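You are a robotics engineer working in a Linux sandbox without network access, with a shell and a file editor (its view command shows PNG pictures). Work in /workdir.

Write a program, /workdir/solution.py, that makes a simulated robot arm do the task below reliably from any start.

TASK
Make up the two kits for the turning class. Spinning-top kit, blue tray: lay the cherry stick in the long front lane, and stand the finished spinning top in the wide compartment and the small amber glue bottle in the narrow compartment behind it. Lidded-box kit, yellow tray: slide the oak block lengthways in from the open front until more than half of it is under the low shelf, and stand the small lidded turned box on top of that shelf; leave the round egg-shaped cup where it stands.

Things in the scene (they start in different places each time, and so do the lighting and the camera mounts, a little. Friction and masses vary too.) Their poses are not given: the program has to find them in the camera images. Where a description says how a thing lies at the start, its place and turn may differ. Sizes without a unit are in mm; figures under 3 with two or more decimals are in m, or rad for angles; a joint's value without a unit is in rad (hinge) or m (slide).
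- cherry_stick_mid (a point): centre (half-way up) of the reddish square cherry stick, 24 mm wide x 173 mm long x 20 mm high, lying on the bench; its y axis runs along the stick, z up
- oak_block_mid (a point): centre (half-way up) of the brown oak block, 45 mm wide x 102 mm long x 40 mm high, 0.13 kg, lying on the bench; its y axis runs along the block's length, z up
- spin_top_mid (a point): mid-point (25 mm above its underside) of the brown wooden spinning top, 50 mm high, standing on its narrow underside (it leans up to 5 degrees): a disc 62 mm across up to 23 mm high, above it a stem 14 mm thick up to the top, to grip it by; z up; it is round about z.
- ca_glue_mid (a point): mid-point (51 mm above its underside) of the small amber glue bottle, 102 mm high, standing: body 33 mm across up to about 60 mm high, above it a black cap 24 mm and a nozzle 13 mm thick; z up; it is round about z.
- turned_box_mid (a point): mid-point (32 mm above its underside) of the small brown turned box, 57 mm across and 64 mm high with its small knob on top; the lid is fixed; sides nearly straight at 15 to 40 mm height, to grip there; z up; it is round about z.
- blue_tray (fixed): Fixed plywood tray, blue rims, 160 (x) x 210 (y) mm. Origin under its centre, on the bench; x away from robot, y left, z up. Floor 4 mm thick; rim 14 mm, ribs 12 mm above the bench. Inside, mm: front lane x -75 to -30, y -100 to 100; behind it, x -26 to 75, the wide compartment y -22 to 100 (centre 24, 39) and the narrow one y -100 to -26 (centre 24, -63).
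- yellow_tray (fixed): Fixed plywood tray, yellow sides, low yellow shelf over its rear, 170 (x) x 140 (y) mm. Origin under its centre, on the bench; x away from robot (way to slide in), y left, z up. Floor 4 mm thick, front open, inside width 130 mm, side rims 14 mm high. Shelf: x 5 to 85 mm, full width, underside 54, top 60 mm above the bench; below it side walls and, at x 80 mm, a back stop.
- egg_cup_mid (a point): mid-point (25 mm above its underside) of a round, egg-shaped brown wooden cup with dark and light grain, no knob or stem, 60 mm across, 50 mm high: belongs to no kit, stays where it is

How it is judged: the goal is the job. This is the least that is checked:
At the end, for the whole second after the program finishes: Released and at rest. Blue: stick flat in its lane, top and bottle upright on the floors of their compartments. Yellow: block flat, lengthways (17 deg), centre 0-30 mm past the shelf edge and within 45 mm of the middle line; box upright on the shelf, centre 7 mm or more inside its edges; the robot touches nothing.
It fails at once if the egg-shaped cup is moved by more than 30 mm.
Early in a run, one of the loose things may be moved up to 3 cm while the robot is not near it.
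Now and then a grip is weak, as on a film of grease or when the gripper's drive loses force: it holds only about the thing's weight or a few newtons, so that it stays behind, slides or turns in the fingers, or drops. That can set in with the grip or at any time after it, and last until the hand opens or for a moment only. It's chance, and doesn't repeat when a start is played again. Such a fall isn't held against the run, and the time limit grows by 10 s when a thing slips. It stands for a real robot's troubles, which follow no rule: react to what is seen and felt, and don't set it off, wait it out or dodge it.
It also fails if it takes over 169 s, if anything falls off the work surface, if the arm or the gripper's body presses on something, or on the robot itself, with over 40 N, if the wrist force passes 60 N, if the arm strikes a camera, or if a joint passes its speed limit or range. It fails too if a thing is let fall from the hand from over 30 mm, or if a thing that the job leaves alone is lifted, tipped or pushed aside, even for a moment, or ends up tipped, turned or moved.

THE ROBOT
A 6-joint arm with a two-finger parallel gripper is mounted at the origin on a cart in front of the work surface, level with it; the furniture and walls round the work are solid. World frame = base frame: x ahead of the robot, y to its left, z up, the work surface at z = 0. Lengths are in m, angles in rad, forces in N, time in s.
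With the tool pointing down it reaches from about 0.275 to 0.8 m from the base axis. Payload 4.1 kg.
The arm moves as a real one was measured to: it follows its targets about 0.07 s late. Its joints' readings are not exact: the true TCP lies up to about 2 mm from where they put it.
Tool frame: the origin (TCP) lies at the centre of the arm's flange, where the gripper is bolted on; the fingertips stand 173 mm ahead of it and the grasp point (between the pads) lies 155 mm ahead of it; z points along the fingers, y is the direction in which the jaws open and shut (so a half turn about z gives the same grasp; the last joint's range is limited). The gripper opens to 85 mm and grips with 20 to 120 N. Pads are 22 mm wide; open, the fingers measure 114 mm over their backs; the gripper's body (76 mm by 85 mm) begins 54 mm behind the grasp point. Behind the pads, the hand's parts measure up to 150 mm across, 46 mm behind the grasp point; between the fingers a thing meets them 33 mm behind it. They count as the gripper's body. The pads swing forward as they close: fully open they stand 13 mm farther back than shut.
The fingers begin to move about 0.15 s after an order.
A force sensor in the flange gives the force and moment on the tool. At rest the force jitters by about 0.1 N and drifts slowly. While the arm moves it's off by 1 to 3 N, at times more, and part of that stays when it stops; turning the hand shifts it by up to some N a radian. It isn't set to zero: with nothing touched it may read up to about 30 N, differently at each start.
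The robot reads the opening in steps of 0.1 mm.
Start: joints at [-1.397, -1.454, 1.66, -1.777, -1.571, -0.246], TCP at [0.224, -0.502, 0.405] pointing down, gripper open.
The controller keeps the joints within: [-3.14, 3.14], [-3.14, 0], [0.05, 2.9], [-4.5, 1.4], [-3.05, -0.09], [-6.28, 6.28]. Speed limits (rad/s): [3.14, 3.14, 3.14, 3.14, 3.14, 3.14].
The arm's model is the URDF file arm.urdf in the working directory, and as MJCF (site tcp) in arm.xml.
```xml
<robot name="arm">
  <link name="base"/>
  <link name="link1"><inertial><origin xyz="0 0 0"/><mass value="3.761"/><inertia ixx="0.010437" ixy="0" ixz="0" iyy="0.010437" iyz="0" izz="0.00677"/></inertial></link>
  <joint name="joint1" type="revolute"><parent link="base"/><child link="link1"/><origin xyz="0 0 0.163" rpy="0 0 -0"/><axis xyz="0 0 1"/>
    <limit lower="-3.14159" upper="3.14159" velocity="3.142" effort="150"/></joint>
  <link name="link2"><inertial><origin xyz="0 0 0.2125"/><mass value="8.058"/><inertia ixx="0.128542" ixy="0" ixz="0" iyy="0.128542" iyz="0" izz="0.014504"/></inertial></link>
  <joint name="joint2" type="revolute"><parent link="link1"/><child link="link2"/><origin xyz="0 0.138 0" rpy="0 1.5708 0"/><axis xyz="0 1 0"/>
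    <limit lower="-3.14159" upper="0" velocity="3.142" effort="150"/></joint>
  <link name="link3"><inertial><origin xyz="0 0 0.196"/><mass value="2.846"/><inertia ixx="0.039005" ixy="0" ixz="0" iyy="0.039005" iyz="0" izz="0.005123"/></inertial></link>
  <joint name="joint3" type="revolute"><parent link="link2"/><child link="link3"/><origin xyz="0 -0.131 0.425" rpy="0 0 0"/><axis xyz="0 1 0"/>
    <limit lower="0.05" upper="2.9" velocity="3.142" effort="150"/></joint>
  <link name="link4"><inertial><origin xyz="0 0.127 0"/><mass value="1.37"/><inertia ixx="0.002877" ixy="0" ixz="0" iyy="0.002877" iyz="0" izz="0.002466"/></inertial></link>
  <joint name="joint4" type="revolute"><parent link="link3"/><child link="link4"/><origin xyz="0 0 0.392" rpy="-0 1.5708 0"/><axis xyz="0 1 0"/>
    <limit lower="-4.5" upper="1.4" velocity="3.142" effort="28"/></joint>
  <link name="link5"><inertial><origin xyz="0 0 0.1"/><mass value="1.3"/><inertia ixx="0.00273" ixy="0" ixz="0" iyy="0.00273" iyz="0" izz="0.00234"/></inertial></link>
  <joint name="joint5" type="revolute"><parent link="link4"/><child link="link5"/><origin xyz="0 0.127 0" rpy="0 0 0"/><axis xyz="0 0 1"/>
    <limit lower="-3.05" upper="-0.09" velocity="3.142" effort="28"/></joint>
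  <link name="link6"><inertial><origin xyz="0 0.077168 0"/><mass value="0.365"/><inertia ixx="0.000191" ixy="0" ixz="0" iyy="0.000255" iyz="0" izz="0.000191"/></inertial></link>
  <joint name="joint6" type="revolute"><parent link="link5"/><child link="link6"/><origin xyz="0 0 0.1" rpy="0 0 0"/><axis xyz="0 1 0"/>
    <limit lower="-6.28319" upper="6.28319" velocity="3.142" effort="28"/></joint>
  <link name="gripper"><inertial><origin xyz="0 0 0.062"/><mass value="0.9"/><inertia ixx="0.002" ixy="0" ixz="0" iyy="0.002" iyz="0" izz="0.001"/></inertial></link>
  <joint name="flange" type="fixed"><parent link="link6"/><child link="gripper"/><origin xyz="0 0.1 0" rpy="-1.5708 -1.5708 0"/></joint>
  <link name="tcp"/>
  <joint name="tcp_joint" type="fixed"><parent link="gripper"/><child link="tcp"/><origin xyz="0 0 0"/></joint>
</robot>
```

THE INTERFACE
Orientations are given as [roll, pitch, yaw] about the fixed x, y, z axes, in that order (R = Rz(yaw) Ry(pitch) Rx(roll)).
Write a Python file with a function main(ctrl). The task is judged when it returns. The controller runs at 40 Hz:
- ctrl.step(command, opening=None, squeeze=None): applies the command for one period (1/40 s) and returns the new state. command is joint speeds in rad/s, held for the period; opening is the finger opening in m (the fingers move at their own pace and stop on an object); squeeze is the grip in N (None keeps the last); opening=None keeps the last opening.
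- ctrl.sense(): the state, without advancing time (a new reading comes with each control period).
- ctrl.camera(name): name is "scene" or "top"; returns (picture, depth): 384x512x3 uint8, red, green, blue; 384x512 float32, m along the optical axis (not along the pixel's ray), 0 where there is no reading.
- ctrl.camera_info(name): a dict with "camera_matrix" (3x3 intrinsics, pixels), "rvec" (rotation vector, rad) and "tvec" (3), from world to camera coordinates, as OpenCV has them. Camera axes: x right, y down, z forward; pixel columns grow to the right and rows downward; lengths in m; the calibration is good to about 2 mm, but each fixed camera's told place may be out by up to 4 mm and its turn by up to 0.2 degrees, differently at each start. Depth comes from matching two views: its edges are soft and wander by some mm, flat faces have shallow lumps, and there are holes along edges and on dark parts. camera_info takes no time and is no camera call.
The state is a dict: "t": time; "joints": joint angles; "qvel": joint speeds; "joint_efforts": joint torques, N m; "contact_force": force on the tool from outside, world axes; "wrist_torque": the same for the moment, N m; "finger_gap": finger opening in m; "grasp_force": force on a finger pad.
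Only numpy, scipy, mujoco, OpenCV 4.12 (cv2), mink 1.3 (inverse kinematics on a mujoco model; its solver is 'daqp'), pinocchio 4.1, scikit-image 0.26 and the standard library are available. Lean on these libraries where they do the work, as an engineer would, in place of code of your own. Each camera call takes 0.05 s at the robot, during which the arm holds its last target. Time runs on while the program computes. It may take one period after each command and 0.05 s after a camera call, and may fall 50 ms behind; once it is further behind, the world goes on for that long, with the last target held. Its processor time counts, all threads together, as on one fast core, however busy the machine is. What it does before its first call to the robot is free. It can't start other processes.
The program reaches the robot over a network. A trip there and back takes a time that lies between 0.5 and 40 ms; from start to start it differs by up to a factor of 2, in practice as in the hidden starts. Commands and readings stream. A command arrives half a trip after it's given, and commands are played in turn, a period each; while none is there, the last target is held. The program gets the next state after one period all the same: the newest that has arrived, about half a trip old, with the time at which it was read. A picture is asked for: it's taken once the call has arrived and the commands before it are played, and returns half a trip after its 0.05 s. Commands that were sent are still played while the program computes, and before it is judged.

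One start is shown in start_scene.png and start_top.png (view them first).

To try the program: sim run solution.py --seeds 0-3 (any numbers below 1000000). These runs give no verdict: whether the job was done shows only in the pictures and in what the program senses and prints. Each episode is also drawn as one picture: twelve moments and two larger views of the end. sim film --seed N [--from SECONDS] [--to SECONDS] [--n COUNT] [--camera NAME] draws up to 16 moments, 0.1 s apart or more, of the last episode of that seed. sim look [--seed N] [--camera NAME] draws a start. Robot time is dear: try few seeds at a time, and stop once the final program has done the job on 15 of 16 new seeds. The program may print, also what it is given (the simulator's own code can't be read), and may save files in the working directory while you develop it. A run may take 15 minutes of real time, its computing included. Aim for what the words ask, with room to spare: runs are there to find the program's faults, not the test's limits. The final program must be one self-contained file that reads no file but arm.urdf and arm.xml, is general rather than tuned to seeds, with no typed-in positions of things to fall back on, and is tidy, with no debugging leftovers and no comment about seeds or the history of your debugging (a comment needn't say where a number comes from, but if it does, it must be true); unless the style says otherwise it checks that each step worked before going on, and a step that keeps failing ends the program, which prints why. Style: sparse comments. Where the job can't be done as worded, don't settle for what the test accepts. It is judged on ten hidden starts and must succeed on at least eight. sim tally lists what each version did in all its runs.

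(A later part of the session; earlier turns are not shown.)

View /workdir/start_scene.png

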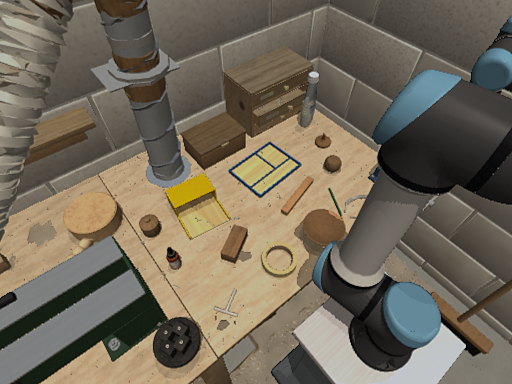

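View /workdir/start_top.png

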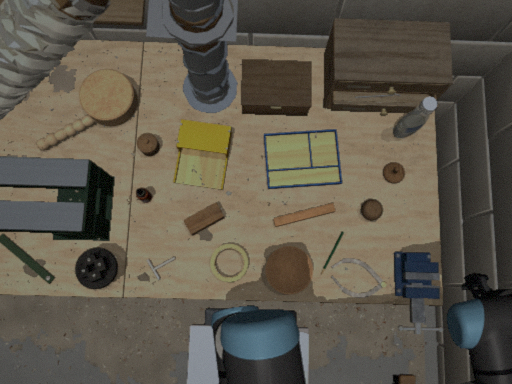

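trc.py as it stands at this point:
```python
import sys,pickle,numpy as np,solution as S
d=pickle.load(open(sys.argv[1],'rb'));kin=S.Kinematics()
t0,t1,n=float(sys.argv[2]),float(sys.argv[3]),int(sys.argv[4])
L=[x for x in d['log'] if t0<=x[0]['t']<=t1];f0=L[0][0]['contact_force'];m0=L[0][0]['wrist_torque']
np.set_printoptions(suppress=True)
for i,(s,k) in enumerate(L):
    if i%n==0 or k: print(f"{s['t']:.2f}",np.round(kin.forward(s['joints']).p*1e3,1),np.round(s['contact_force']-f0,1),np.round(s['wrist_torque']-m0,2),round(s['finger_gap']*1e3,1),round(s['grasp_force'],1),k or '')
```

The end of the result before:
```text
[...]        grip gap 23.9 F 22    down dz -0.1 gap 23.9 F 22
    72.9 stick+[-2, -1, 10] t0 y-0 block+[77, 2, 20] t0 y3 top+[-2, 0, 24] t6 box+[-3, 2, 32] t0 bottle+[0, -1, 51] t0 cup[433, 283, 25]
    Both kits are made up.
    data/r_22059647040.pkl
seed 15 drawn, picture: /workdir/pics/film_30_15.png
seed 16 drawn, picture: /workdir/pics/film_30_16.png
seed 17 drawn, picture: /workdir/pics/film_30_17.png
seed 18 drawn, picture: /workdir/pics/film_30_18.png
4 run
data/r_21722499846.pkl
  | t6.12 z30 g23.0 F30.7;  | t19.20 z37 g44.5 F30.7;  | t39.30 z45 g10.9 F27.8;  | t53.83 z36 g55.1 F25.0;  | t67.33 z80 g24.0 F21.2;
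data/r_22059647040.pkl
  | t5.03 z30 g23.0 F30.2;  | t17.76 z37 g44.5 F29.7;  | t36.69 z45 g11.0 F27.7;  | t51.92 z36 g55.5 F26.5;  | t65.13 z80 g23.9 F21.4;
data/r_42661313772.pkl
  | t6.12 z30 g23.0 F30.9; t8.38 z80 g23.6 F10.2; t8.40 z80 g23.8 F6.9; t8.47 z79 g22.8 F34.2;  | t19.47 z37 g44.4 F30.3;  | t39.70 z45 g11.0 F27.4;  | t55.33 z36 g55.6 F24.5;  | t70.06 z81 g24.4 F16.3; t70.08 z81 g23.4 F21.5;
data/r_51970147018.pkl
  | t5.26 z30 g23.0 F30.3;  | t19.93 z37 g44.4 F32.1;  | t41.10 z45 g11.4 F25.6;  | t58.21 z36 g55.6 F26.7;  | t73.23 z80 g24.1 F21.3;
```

```bash
cd /workdir; rm data/r_*; cat > f1.py <<'E'
for _n in ("stick","block","top"): pass
_left={"bottle":1,"box":1,"top":1,"stick":1,"block":1}
_cur=[None];_cnt=[None]
_h=Kitter.handle
def _hh(self,n): _cur[0]=n;return _h(self,n)
Kitter.handle=_hh
_f=Arm.follow
def _ff(self,path,seconds,limit,steady=False,can_stop=None):
    if can_stop and len(path)==25 and _left[_cur[0]]:
        _left[_cur[0]]-=1;_cnt[0]=-int(seconds*40*(.3+.45*((_tm.time_ns()//1000)%100)/100));print('INJECT',_cur[0],round(self.state['t']-_cnt[0]/40,1))
    return _f(self,path,seconds,limit,steady,can_stop)
Arm.follow=_ff
_s=_W.step;_keep={}
def _ss(s,v,**k):
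    c=_cnt[0]
    if c is not None:
        _cnt[0]+=1
        if c==0: _keep.update(s.c.sense());k=dict(opening=_keep['finger_gap']+.006)
        if c==4: k=dict(opening=0.0)
        if c>13: _cnt[0]=None
    st=_s(s,v,**k)
    if c is not None and 0<=c<=13 and st['finger_gap']>_keep['finger_gap']-.001:
        st=dict(st,finger_gap=_keep['finger_gap'],grasp_force=_keep['grasp_force'])
    return st
_W.step=_ss
E
python3 mkdev.py f1.py; sim run dev.py --seeds 20-22
```

```text
seed 20: ran (140.04 s, 2.4 s of it while the program computed)
  peaks (forces smoothed over 0.04 s; joint_speed as a share of its limit): {'wrist_N': 27.3, 'joint_speed': 0.55}
  printed:
    1.3 stick[435, 118, 10] block[438, -126, 20] top[593, -321, 24] box[633, 337, 32] bottle[396, 219, 51] cup[431, -366, 25]
       grip gap 23.0 F 31 INJECT stick 8.6
    9.6 s, stick: it slipped in the fingers
    12.6 stick-[-11, 16, 15] t8 y-0 block[437, -126, 20] top[592, -319, 24] box[633, 337, 32] bottle[378, 210, 51] cup[432, -366, 25]
       grip gap 22.9 F 34 17.5 s, stick: the hand met something
    20.8 stick-[-10, 17, 15] t8 y0 block[438, -125, 20] top[592, -323, 24] box[632, 337, 32] bottle[378, 210, 51] cup[432, -366, 25]
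       grip gap 22.9 F 34 25.7 s, stick: the hand met something
    29.0 stick-[-10, 17, 15] t8 y-0 block[438, -126, 20] top[592, -322, 25] box[633, 337, 32] bottle[378, 211, 51] cup[432, -366, 25]
       grip gap 44.4 F 31 INJECT block 34.7
    35.7 s, block: it slipped in the fingers
    39.0 stick-[-11, 18, 15] t8 y0 block[422, -3, 20] top[590, -324, 25] box[633, 337, 32] bottle[378, 210, 51] cup[432, -367, 25]
       grip gap 44.6 F 30    down dz 0.4 gap 44.5 F 31
    58.9 stick-[-10, 17, 15] t8 y-0 block+[75, -5, 20] t0 y-2 top[592, -323, 24] box[632, 337, 32] bottle[378, 210, 51] cup[432, -366, 25]
       grip gap 10.9 F 24 INJECT top 64.5
    65.5 s, top: it slipped in the fingers
    68.3 stick-[-11, 18, 15] t8 y0 block+[75, -4, 20] t0 y-1 top[605, -188, 29] box[632, 337, 32] bottle[378, 211, 51] cup[431, -367, 25]
       grip gap 11.2 F 24    down dz -0.4 gap 11.1 F 24
    80.3 stick-[-10, 16, 15] t8 y-1 block+[75, -4, 20] t0 y-1 top+[-1, 1, 24] t5 box[633, 337, 32] bottle[378, 210, 51] cup[432, -367, 25]
       grip gap 55.5 F 27 INJECT box 88.8
    90.0 s, box: the arm met something on its way
    93.2 stick-[-11, 18, 15] t8 y-0 block+[75, -4, 20] t0 y-1 top+[-2, 2, 24] t5 box:LOST bottle[378, 211, 51] cup[432, -366, 25]
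    92.8 s, box: it is not to be seen
    93.7 stick-[-11, 19, 15] t8 y0 block+[75, -4, 20] t0 y-1 top+[-1, 1, 24] t5 box:LOST bottle[378, 211, 51] cup[431, -366, 25]
    93.3 s, box: it is not to be seen
    94.2 stick-[-10, 16, 15] t8 y-0 block+[75, -4, 20] t0 y-0 top+[-2, 2, 23] t5 box:LOST bottle[378, 210, 51] cup[432, -366, 25]
       grip gap 23.0 F 22 INJECT bottle 103.6
    104.7 s, bottle: it slipped in the fingers
    107.7 stick-[-10, 17, 15] t8 y-0 block+[75, -4, 20] t0 y-2 top+[-2, 2, 24] t5 box:LOST bottle-[-32, -25, 19] t86 cup[432, -366, 25]
       grip gap 31.2 F 27    down dz 3.7 gap 31.0 F 31
    122.2 stick-[-11, 18, 15] t8 y-0 block+[75, -4, 20] t0 y-0 top+[-2, 1, 24] t6 box:LOST bottle+[-5, -5, 51] t0 cup[432, -366, 25]
       grip gap 22.9 F 34 127.0 s, stick: the hand met something
    130.5 stick-[-10, 18, 15] t8 y-0 block+[75, -5, 20] t0 y-2 top+[-1, 1, 24] t5 box:LOST bottle+[-5, -5, 51] t0 cup[432, -367, 25]
       grip gap 22.9 F 34 135.3 s, stick: the hand met something
    138.6 stick-[-10, 19, 15] t8 y-0 block+[75, -5, 20] t0 y-2 top+[-3, 3, 24] t7 box:LOST bottle+[-6, -5, 51] t0 cup[432, -367, 25]
    Stopped: the stick is not in place after 5 tries.
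    data/r_359144008117.pkl
seed 21: stopped at 122.82 s: the arm or the gripper's body pressed on something with over 40 N (gripper body on turned_box_c0) (122.82 s, 2.52 s of it while the program computed)
  peaks (forces smoothed over 0.04 s; joint_speed as a share of its limit): {'wrist_N': 44.8, 'joint_speed': 0.55}
  printed:
    1.3 stick[492, 85, 10] block[418, -103, 20] top[460, -394, 24] box[491, 298, 32] bottle[605, -388, 51] cup[628, 370, 25]
       grip gap 23.0 F 31 INJECT stick 7.1
    8.1 s, stick: it slipped in the fingers
    11.8 stick-[8, -16, 17] t10 y-2 block[417, -104, 20] top[460, -394, 25] box[513, 296, 32] bottle[606, -387, 51] cup[628, 370, 25]
       grip gap 19.0 F 33    down dz -5.0 gap 19.8 F 12
    24.6 stick+[1, 0, 10] t0 y0 block-[-91, 41, 16] t0 y-82 top[461, -393, 25] box[512, 296, 32] bottle[605, -388, 51] cup[628, 370, 25]
       grip gap 44.4 F 31 INJECT block 30.7
    31.8 s, block: it slipped in the fingers
    34.4 stick+[1, -2, 10] t0 y-0 block-[-17, 24, 20] t0 y1 top[460, -393, 25] box[512, 296, 32] bottle[605, -389, 51] cup[628, 370, 25]
       grip gap 44.4 F 32    down dz 0.2 gap 44.4 F 32
    51.8 stick+[1, 1, 10] t0 y0 block+[77, -4, 20] t0 y-0 top[460, -394, 24] box[512, 296, 32] bottle[606, -388, 51] cup[628, 370, 25]
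       grip gap 10.9 F 24 56.4 s, top: the grip went weak
    58.9 stick+[1, -3, 10] t0 y0 block+[77, -4, 20] t0 y0 top[457, -394, 25] box[512, 296, 32] bottle[605, -388, 51] cup[628, 369, 25]
       grip gap 10.9 F 24 INJECT top 66.8
    67.9 s, top: it slipped in the fingers
    70.9 stick+[1, -1, 10] t0 y0 block+[77, -4, 20] t0 y1 top-[-19, -75, 30] t11 box[512, 297, 32] bottle[605, -388, 51] cup[628, 370, 25]
       grip gap 12.1 F 27    down dz -1.5 gap 11.6 F 25
    83.6 stick+[1, -1, 10] t0 y0 block+[77, -4, 20] t0 y-0 top+[0, 1, 24] t4 box[513, 297, 32] bottle[605, -388, 51] cup[628, 370, 25]
       grip gap 55.5 F 26 INJECT box 92.0
    93.3 s, box: the grip went weak
    96.1 stick+[1, -1, 10] t0 y0 block+[77, -4, 20] t0 y1 top+[-1, -1, 25] t3 box[518, 16, 32] bottle[605, -388, 51] cup[628, 370, 25]
       grip gap 55.2 F 25    down dz 0.5 gap 55.1 F 27
    110.2 stick+[1, -2, 10] t0 y0 block+[77, -3, 20] t0 y1 top+[-1, -1, 25] t3 box+[-1, 0, 32] t0 bottle[605, -389, 51] cup[628, 370, 25]
       grip gap 24.2 F 22 INJECT bottle 116.6
    117.7 s, bottle: it slipped in the fingers
    120.3 stick+[1, 1, 10] t0 y0 block+[77, -4, 20] t0 y0 top+[0, 0, 25] t3 box+[-2, -1, 32] t0 bottle[665, -158, 19] t77 cup[628, 370, 25]
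    data/r_298508373063.pkl
seed 22: ran (149.0 s, 3.53 s of it while the program computed)
  peaks (forces smoothed over 0.04 s; joint_speed as a share of its limit): {'wrist_N': 11.94, 'joint_speed': 0.58}
  printed:
    0.9 stick[429, -161, 10] block[445, 90, 20] top[611, -334, 23] box[446, -336, 32] bottle[437, 286, 51] cup[574, 325, 25]
       grip gap 23.0 F 31 INJECT stick 6.2
    7.3 s, stick: it slipped in the fingers
    10.1 stick-[-68, 7, 6] t0 y6 block[445, 91, 20] top[611, -335, 23] box[446, -336, 32] bottle[437, 286, 51] cup[573, 325, 25]
       grip gap 23.0 F 31    down dz 0.3 gap 23.0 F 30
    21.6 stick+[-6, -1, 10] t0 y-0 block[446, 91, 20] top[611, -336, 23] box[446, -336, 32] bottle[437, 286, 51] cup[573, 324, 25]
       grip gap 44.4 F 31 INJECT block 28.1
    29.2 s, block: it slipped in the fingers
    32.3 stick+[-5, -1, 10] t0 y-0 block-[-29, 11, 17] t89 y0 top[611, -336, 24] box[446, -335, 32] bottle[437, 286, 51] cup[573, 324, 25]
       grip gap 44.5 F 30    down dz -2.1 gap 44.5 F 31
    51.2 stick+[-6, 0, 10] t0 y-0 block+[71, -2, 20] t0 y1 top[611, -335, 24] box[446, -336, 32] bottle[437, 285, 51] cup[573, 325, 25]
       grip gap 11.2 F 24 INJECT top 56.4
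    57.5 s, top: it slipped in the fingers
    60.2 stick+[-5, 0, 10] t0 y-0 block+[71, -1, 20] t0 y2 top[629, -286, 33] t22 box[446, -335, 32] bottle[438, 286, 51] cup[573, 325, 25]
       grip gap 10.6 F 24    down dz 2.2 gap 10.6 F 24
    72.4 stick+[-6, 0, 10] t0 y-0 block+[71, -2, 20] t0 y1 top+[-1, 1, 25] t8 box[446, -335, 32] bottle[437, 286, 51] cup[573, 324, 25]
       grip gap 55.1 F 26 INJECT box 79.6
    80.7 s, box: it slipped in the fingers
    83.3 stick+[-6, -1, 10] t0 y-1 block+[71, -2, 20] t0 y0 top+[-1, 1, 24] t7 box[625, 33, 32] bottle[438, 286, 51] cup[574, 324, 25]
    89.2 s, box: poor grip (68 mm, 26 N)
    92.7 stick+[-5, -1, 10] t0 y-0 block+[71, -1, 20] t0 y2 top+[-3, 0, 24] t5 box[621, 32, 32] bottle[438, 286, 51] cup[574, 325, 25]
    98.6 s, box: poor grip (68 mm, 26 N)
    102.1 stick+[-5, -1, 10] t0 y-0 block+[71, -1, 20] t0 y1 top+[-2, -1, 25] t6 box[617, 32, 32] bottle[438, 285, 51] cup[573, 325, 25]
       grip gap 23.9 F 22 INJECT bottle 111.0
    112.1 s, bottle: it slipped in the fingers
    115.2 stick+[-5, -1, 10] t0 y-0 block+[71, -1, 20] t0 y2 top+[-2, 0, 24] t5 box[617, 33, 32] bottle[576, -41, 51] cup[573, 324, 25]
       grip gap 24.4 F 21    down dz 0.5 gap 23.6 F 22
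    128.5 stick+[-6, -1, 10] t0 y-1 block+[71, -2, 20] t0 y1 top+[-2, 2, 25] t9 box[617, 32, 32] bottle+[-2, 0, 51] t0 cup[573, 325, 25]
    134.4 s, box: poor grip (68 mm, 26 N)
    138.1 stick+[-5, -1, 10] t0 y-1 block+[70, -1, 20] t0 y2 top+[-2, 0, 25] t7 box[613, 32, 32] bottle+[-2, 0, 51] t0 cup[573, 324, 25]
    144.0 s, box: poor grip (67 mm, 26 N)
    147.5 stick+[-6, -1, 10] t0 y-0 block+[71, -3, 20] t0 y2 top+[-2, -1, 25] t6 box[608, 31, 32] bottle+[-2, 1, 51] t0 cup[574, 324, 25]
    Stopped: the box is not in place after 5 tries.
    data/r_366461000500.pkl
seed 20 drawn, picture: /workdir/pics/film_33_20.png
seed 21 drawn, picture: /workdir/pics/film_33_21.png
seed 22 drawn, picture: /workdir/pics/film_33_22.png
3 run
```

```bash
cd /workdir; cat > crop.py <<'E'
import sys,pickle,numpy as np,cv2
rows=[]
for a in sys.argv[1:]:
    f,t=a.split(':');d=pickle.load(open(f,'rb'));t=float(t);row=[]
    for n,sl in (('top',np.s_[90:270,110:440]),('scene',np.s_[110:290,80:410])):
        fr=min((x for x in d['fr'] if x[1]==n),key=lambda x:abs(x[0]-t));print(fr[0]);row.append(fr[2][sl][...,::-1])
    rows.append(np.hstack(row))
cv2.imwrite('m.png',cv2.resize(np.vstack(rows),None,fx=3,fy=3,interpolation=cv2.INTER_CUBIC))
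E
python3 crop.py data/r_359144008117.pkl:138.5 data/r_298508373063.pkl:120.3 data/r_366461000500.pkl:147.4; python3 trc.py data/r_359144008117.pkl 15.5 18 4;python3 trc.py data/r_359144008117.pkl 88.6 91 3; sim film --seed 20 --from 88 --to 92 --n 12
```

View /workdir/m.png

```text
138.425
138.4833
15.51 [537.6 -99.6  57.5] [0. 0. 0.] [0. 0. 0.] 48.0 0.0 
15.61 [537.9 -99.7  55.9] [-0.4 -0.4  0.5] [ 0.01 -0.01 -0.  ] 48.0 0.0 
15.71 [537.9 -99.7  53.1] [ 0.2 -0.7 -0.1] [ 0.   -0.   -0.01] 48.0 0.0 
15.81 [537.9 -99.7  50.3] [0.3 0.1 0.2] [ 0.01 -0.02 -0.01] 48.0 0.0 
15.91 [537.9 -99.7  47.6] [-0.1 -0.1  0.7] [ 0.   -0.01 -0.01] 48.0 0.0 
16.01 [537.9 -99.7  44.8] [ 0.1 -0.5 -0.1] [-0.01 -0.02 -0.01] 48.0 0.0 
16.11 [537.9 -99.7  42. ] [-0.2 -0.1  0.1] [ 0.   -0.01 -0.  ] 48.0 0.0 
16.21 [537.8 -99.7  39.2] [ 0.3 -0.3 -0.2] [-0.   -0.03 -0.01] 48.0 0.0 
16.26 [537.7 -99.6  38.2] [ 0.1 -0.5 -0.1] [-0.   -0.01 -0.01] 48.0 0.0 {'opening': 0.0, 'squeeze': 30}
16.31 [537.7 -99.6  37.9] [-0.1 -0.3  0.2] [ 0.   -0.02 -0.  ] 48.0 0.0 
16.41 [537.8 -99.6  38. ] [ 0.  -0.6  0.3] [-0.01 -0.02 -0.  ] 46.6 0.0 
16.51 [537.8 -99.6  38. ] [ 0.1 -0.4  0.3] [-0.   -0.02  0.  ] 32.2 0.0 
16.61 [539.8 -99.7  39.4] [18.6  1.5  2.8] [ 0.54 -5.16 -0.38] 22.9 33.7 
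16.71 [539.9 -99.7  39.4] [18.3  1.3  3. ] [ 0.54 -5.13 -0.39] 22.9 33.8 
16.81 [539.8 -99.7  39.5] [20.2  0.6 -2.2] [ 0.25 -5.68 -0.41] 22.9 33.3 
16.91 [539.4 -99.7  40.7] [ 20.9  -1.7 -13.6] [-0.48 -6.09 -0.45] 22.9 33.3 
17.01 [539.8 -99.7  41.9] [ 4.2 -0.2  2.5] [ 0.11 -1.09 -0.13] 22.9 33.6 
17.11 [539.9 -99.7  41. ] [ 3.4 -0.1  2.4] [ 0.11 -0.96 -0.13] 22.9 33.5 
17.16 [539.9 -99.8  40.5] [3.7 0.  2.7] [ 0.09 -1.05 -0.13] 22.9 33.6 {'opening': 0.029875, 'squeeze': None}
17.21 [540.  -99.8  40. ] [3.5 0.2 5.2] [ 0.21 -0.99 -0.13] 22.9 33.8 
17.31 [540.  -99.7  39.9] [ 3.5 -0.4  0.8] [ 0.04 -0.93 -0.08] 24.4 2.7 
17.41 [539.4 -99.7  39.4] [ 0.1 -0.6  0. ] [-0.   -0.01 -0.  ] 29.9 0.0 
17.51 [539.4 -99.7  39.4] [-0.2 -0.4  0.5] [ 0.   -0.01  0.01] 29.9 0.0 
17.61 [539.4 -99.7  39.5] [ 0.1 -0.4  0. ] [-0.   -0.02 -0.  ] 29.9 0.0 
17.71 [539.4 -99.6  41. ] [-0.1 -0.3 -0.6] [-0.   -0.01 -0.01] 29.9 0.0 
17.81 [539.3 -99.6  47. ] [ 0.4 -0.4 -0.5] [-0.01 -0.02 -0.01] 29.9 0.0 
17.91 [539.3 -99.6  59.6] [ 0.7 -0.7 -2.4] [-0.   -0.02 -0.01] 29.9 0.0 
88.61 [638.9 312.6 120.9] [0. 0. 0.] [0. 0. 0.] 55.5 26.6 
88.68 [642.  300.3 120.9] [ 0.1  0.  -0.3] [-0.01 -0.01  0.01] 55.5 26.6 
88.76 [645.6 285.8 120.9] [-2.   2.  -0.2] [-0.04 -0.01  0.01] 55.5 26.6 
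88.78 [646.9 280.6 120.9] [-2.   1.3  0.3] [-0.05 -0.01  0.02] 55.5 26.6 {'opening': 0.0615}
88.83 [649.6 269.7 120.9] [-0.8  0.1  1.5] [-0.06 -0.01  0.02] 55.5 26.6 
88.88 [652.4 258.5 120.9] [-0.8 -1.3  0.2] [-0.08 -0.02  0.02] 55.5 26.6 {'opening': 0.0}
88.91 [653.8 252.9 120.9] [-1.4 -0.2 -1.5] [-0.09 -0.02  0.03] 55.5 26.6 
88.98 [658.  236.1 121. ] [-0.  -0.1  2.8] [-0.11 -0.03  0.04] 61.2 0.0 
89.06 [662.9 220.9 122.1] [ 7.7  9.  26.5] [ 2.89 -2.99  0.22] 57.0 12.2 
89.13 [666.3 213.4 124.8] [ 5.5 -3.2 20.3] [ 0.22 -1.62  0.09] 52.5 23.5 
89.21 [664.3 220.2 124.1] [ 3.9  3.8 10.4] [ 1.   -1.6   0.11] 52.2 23.5 
89.26 [664.  221.2 123.8] [ 3.7  2.6 13.2] [ 0.94 -1.55  0.11] 52.2 24.0 {'opening': 0.040249999999999994}
89.28 [663.9 221.4 124. ] [ 2.2 -1.2  7.5] [-0.13 -0.62  0.05] 51.1 4.7 {'opening': 0.040249999999999994}
89.31 [663.7 221.2 124.7] [ 3.9 -2.1  7.2] [-0.24 -1.21  0.01] 48.9 23.3 {'opening': 0.040249999999999994}
89.33 [663.5 221.  126.1] [ 2.7 -0.9  3.1] [-0.11 -0.9   0.01] 47.6 22.5 {'opening': 0.040249999999999994}
89.36 [663.3 221.  128. ] [ 2.2 -1.3  3.8] [-0.07 -0.78  0.02] 45.9 22.8 {'opening': 0.040249999999999994}
89.38 [663.3 220.9 130.2] [ 0.9 -0.3  2.4] [-0.05 -0.49  0.02] 43.8 22.7 {'opening': 0.040249999999999994}
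89.41 [663.3 220.9 132.2] [-0.3 -1.3  0.8] [-0.06 -0.2   0.05] 42.0 22.0 {'opening': 0.040249999999999994}
89.43 [663.2 221.  134. ] [-0.3 -2.1  0.2] [-0.1  -0.01  0.05] 41.2 22.0 {'opening': 0.040249999999999994}
89.46 [663.1 221.  135.4] [-0.1 -1.5  0.4] [-0.11 -0.    0.04] 41.1 22.0 {'opening': 0.040249999999999994}
89.51 [663.1 221.  137.2] [-0.7 -0.8  0.6] [-0.1  -0.02  0.04] 41.1 22.0 
89.58 [663.  220.9 137.5] [-0.8 -0.8  0.5] [-0.1  -0.01  0.04] 41.1 22.0 
89.66 [663.  220.9 137.3] [-0.9 -0.5  0.2] [-0.1  -0.01  0.04] 41.1 22.0 
89.73 [662.9 220.9 137.3] [-0.7 -0.4  0.1] [-0.1  -0.01  0.05] 41.1 22.0 
89.81 [662.9 220.9 137.2] [-1.  -0.6  0.4] [-0.1  -0.01  0.04] 41.1 22.0 
89.88 [662.9 220.9 137.2] [-0.7 -0.6  0.1] [-0.1  -0.01  0.04] 41.1 22.0 
89.96 [662.9 220.9 137.2] [-1.  -0.4  0. ] [-0.1  -0.02  0.04] 41.1 22.0 
90.03 [662.9 220.9 137.3] [-0.8 -0.7 -0.1] [-0.1  -0.02  0.04] 41.1 22.0 
90.11 [662.8 220.9 138.6] [-0.6 -0.7 -1. ] [-0.11 -0.01  0.05] 40.6 13.7 
90.18 [662.7 220.9 144.1] [-0.6 -0.1 -1. ] [-0.1  -0.02  0.05] 40.5 13.7 
90.26 [662.9 220.9 153.3] [0.5 0.2 1.8] [-0.09 -0.01  0.05] 40.5 13.7 
90.33 [663.1 221.  161.4] [-0.8 -0.8  0.3] [-0.1  -0.01  0.05] 40.5 13.7 
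90.41 [663.2 221.  164.9] [-0.  -1.   0.8] [-0.1  -0.02  0.05] 40.5 13.7 
90.48 [663.  220.8 165.2] [-0.3 -0.7 -0.2] [-0.09 -0.02  0.05] 40.5 13.7 
90.56 [662.6 220.1 165.2] [-0.1 -0.1  0. ] [-0.03 -0.03  0.05] 40.5 13.7 
90.63 [661.4 217.4 165.9] [ 0.6  0.5 -0.1] [ 0.01 -0.05  0.04] 40.5 13.7 
90.71 [658.9 211.4 167.7] [ 1.1 -0.1 -0.2] [ 0.04 -0.06  0.04] 40.5 13.7 
90.78 [654.5 201.1 170.7] [1.3 1.  0.1] [ 0.07 -0.09  0.04] 40.5 13.6 
90.86 [647.3 185.7 175. ] [0.3 1.  0.3] [ 0.07 -0.08  0.04] 40.5 13.6 
90.93 [637.3 165.  180.4] [-0.6  2.1  0.8] [ 0.06 -0.13  0.04] 40.5 13.6 
picture: /workdir/pics/part_2_20.png
Traceback (most recent call last):
  File "/workdir/crop.py", line 4, in <module>
    f,t=a.split(':');d=pickle.load(open(f,'rb'));t=float(t);row=[]
                                   ~~~~^^^^^^^^
FileNotFoundError: [Errno 2] No such file or directory: 'data/r_298508373063.pkl'
```

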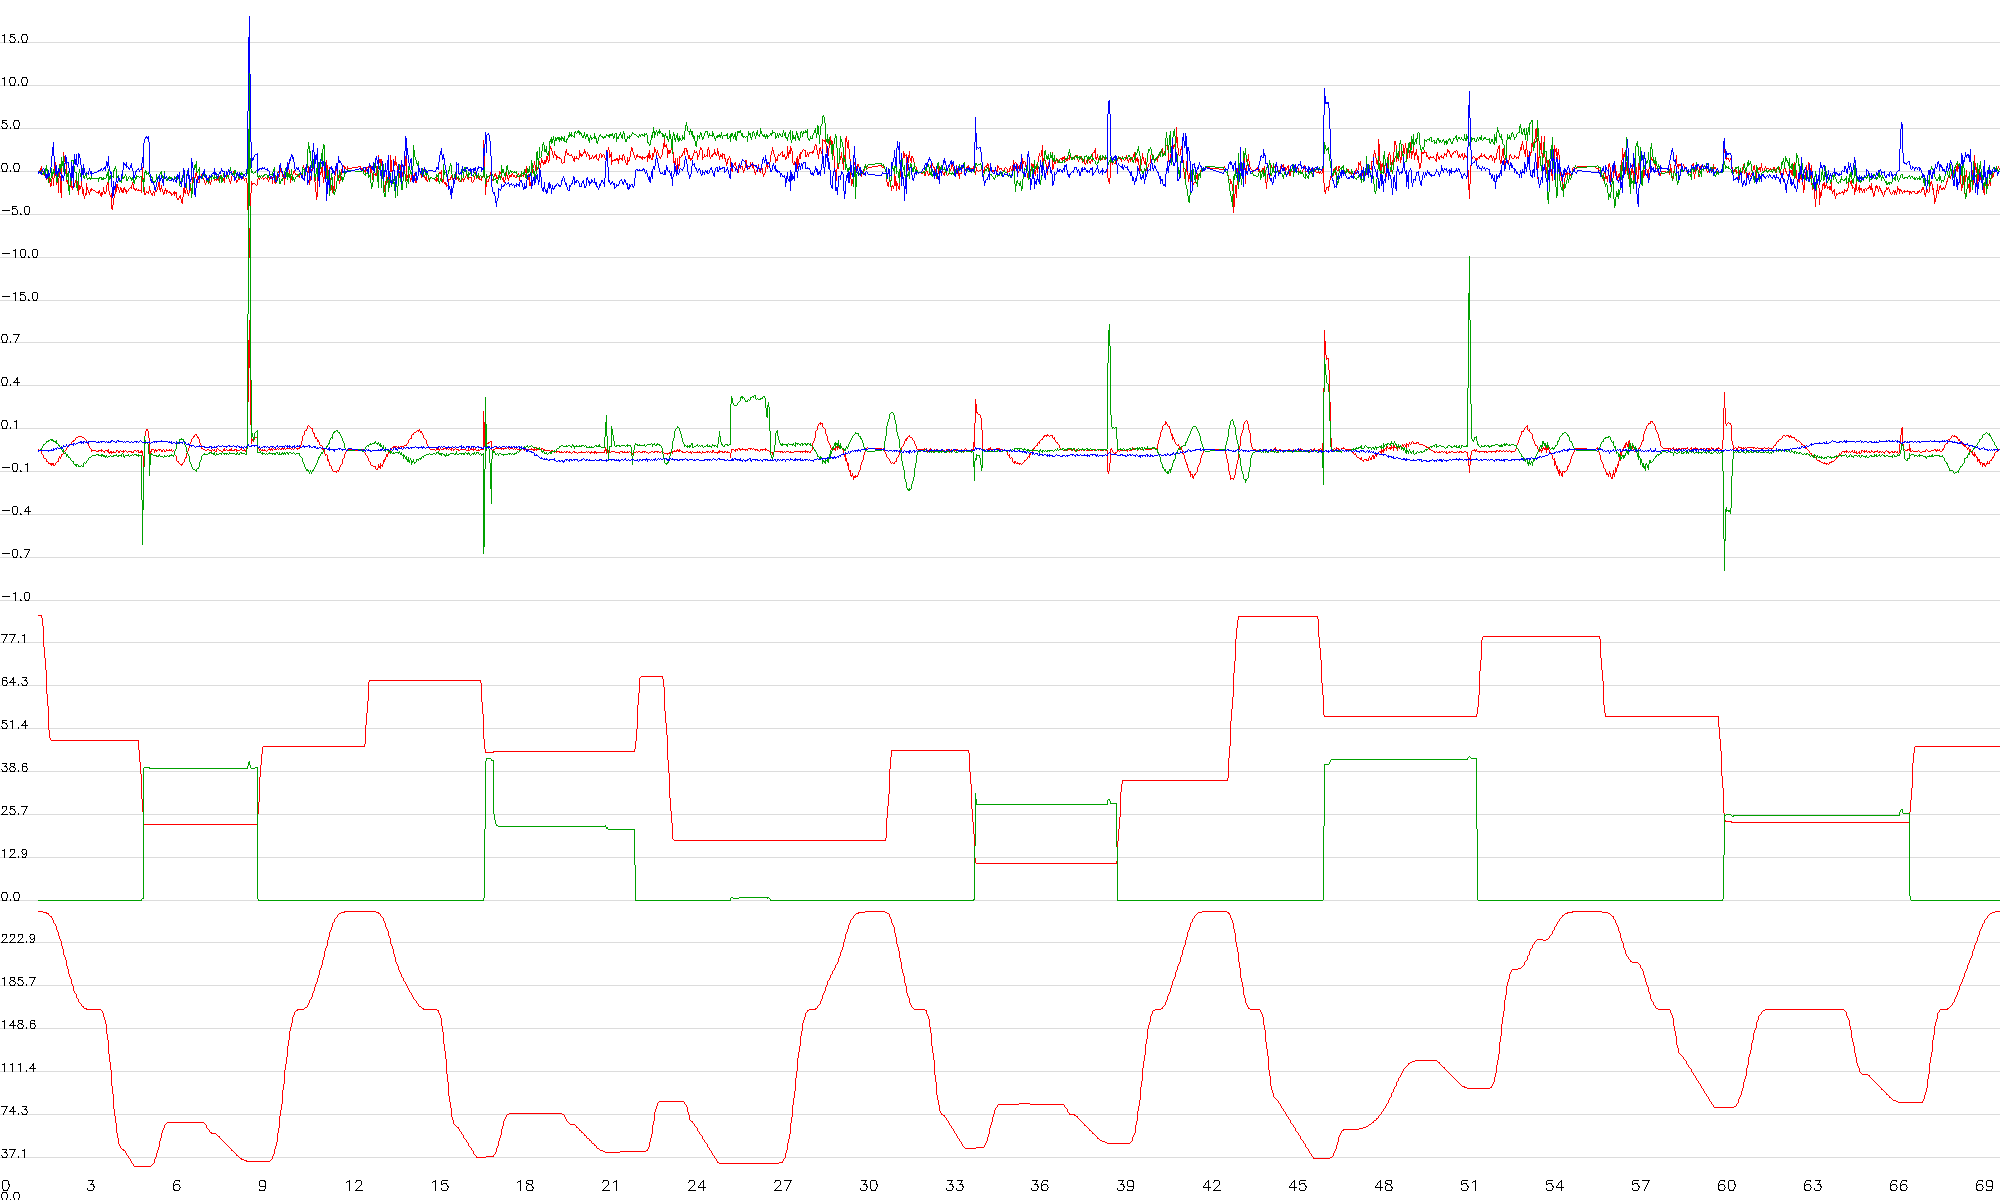

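```bash
cd /workdir; python3 crop.py data/r_359144008117.pkl:138.5 data/r_366461000500.pkl:147.4; sim film --seed 21 --from 120 --to 123 --n 8
```

View /workdir/m.png

View /workdir/pics/film_33_21.png

```text
138.425
138.4833
147.3667
147.425
picture: /workdir/pics/part_3_21.png
```

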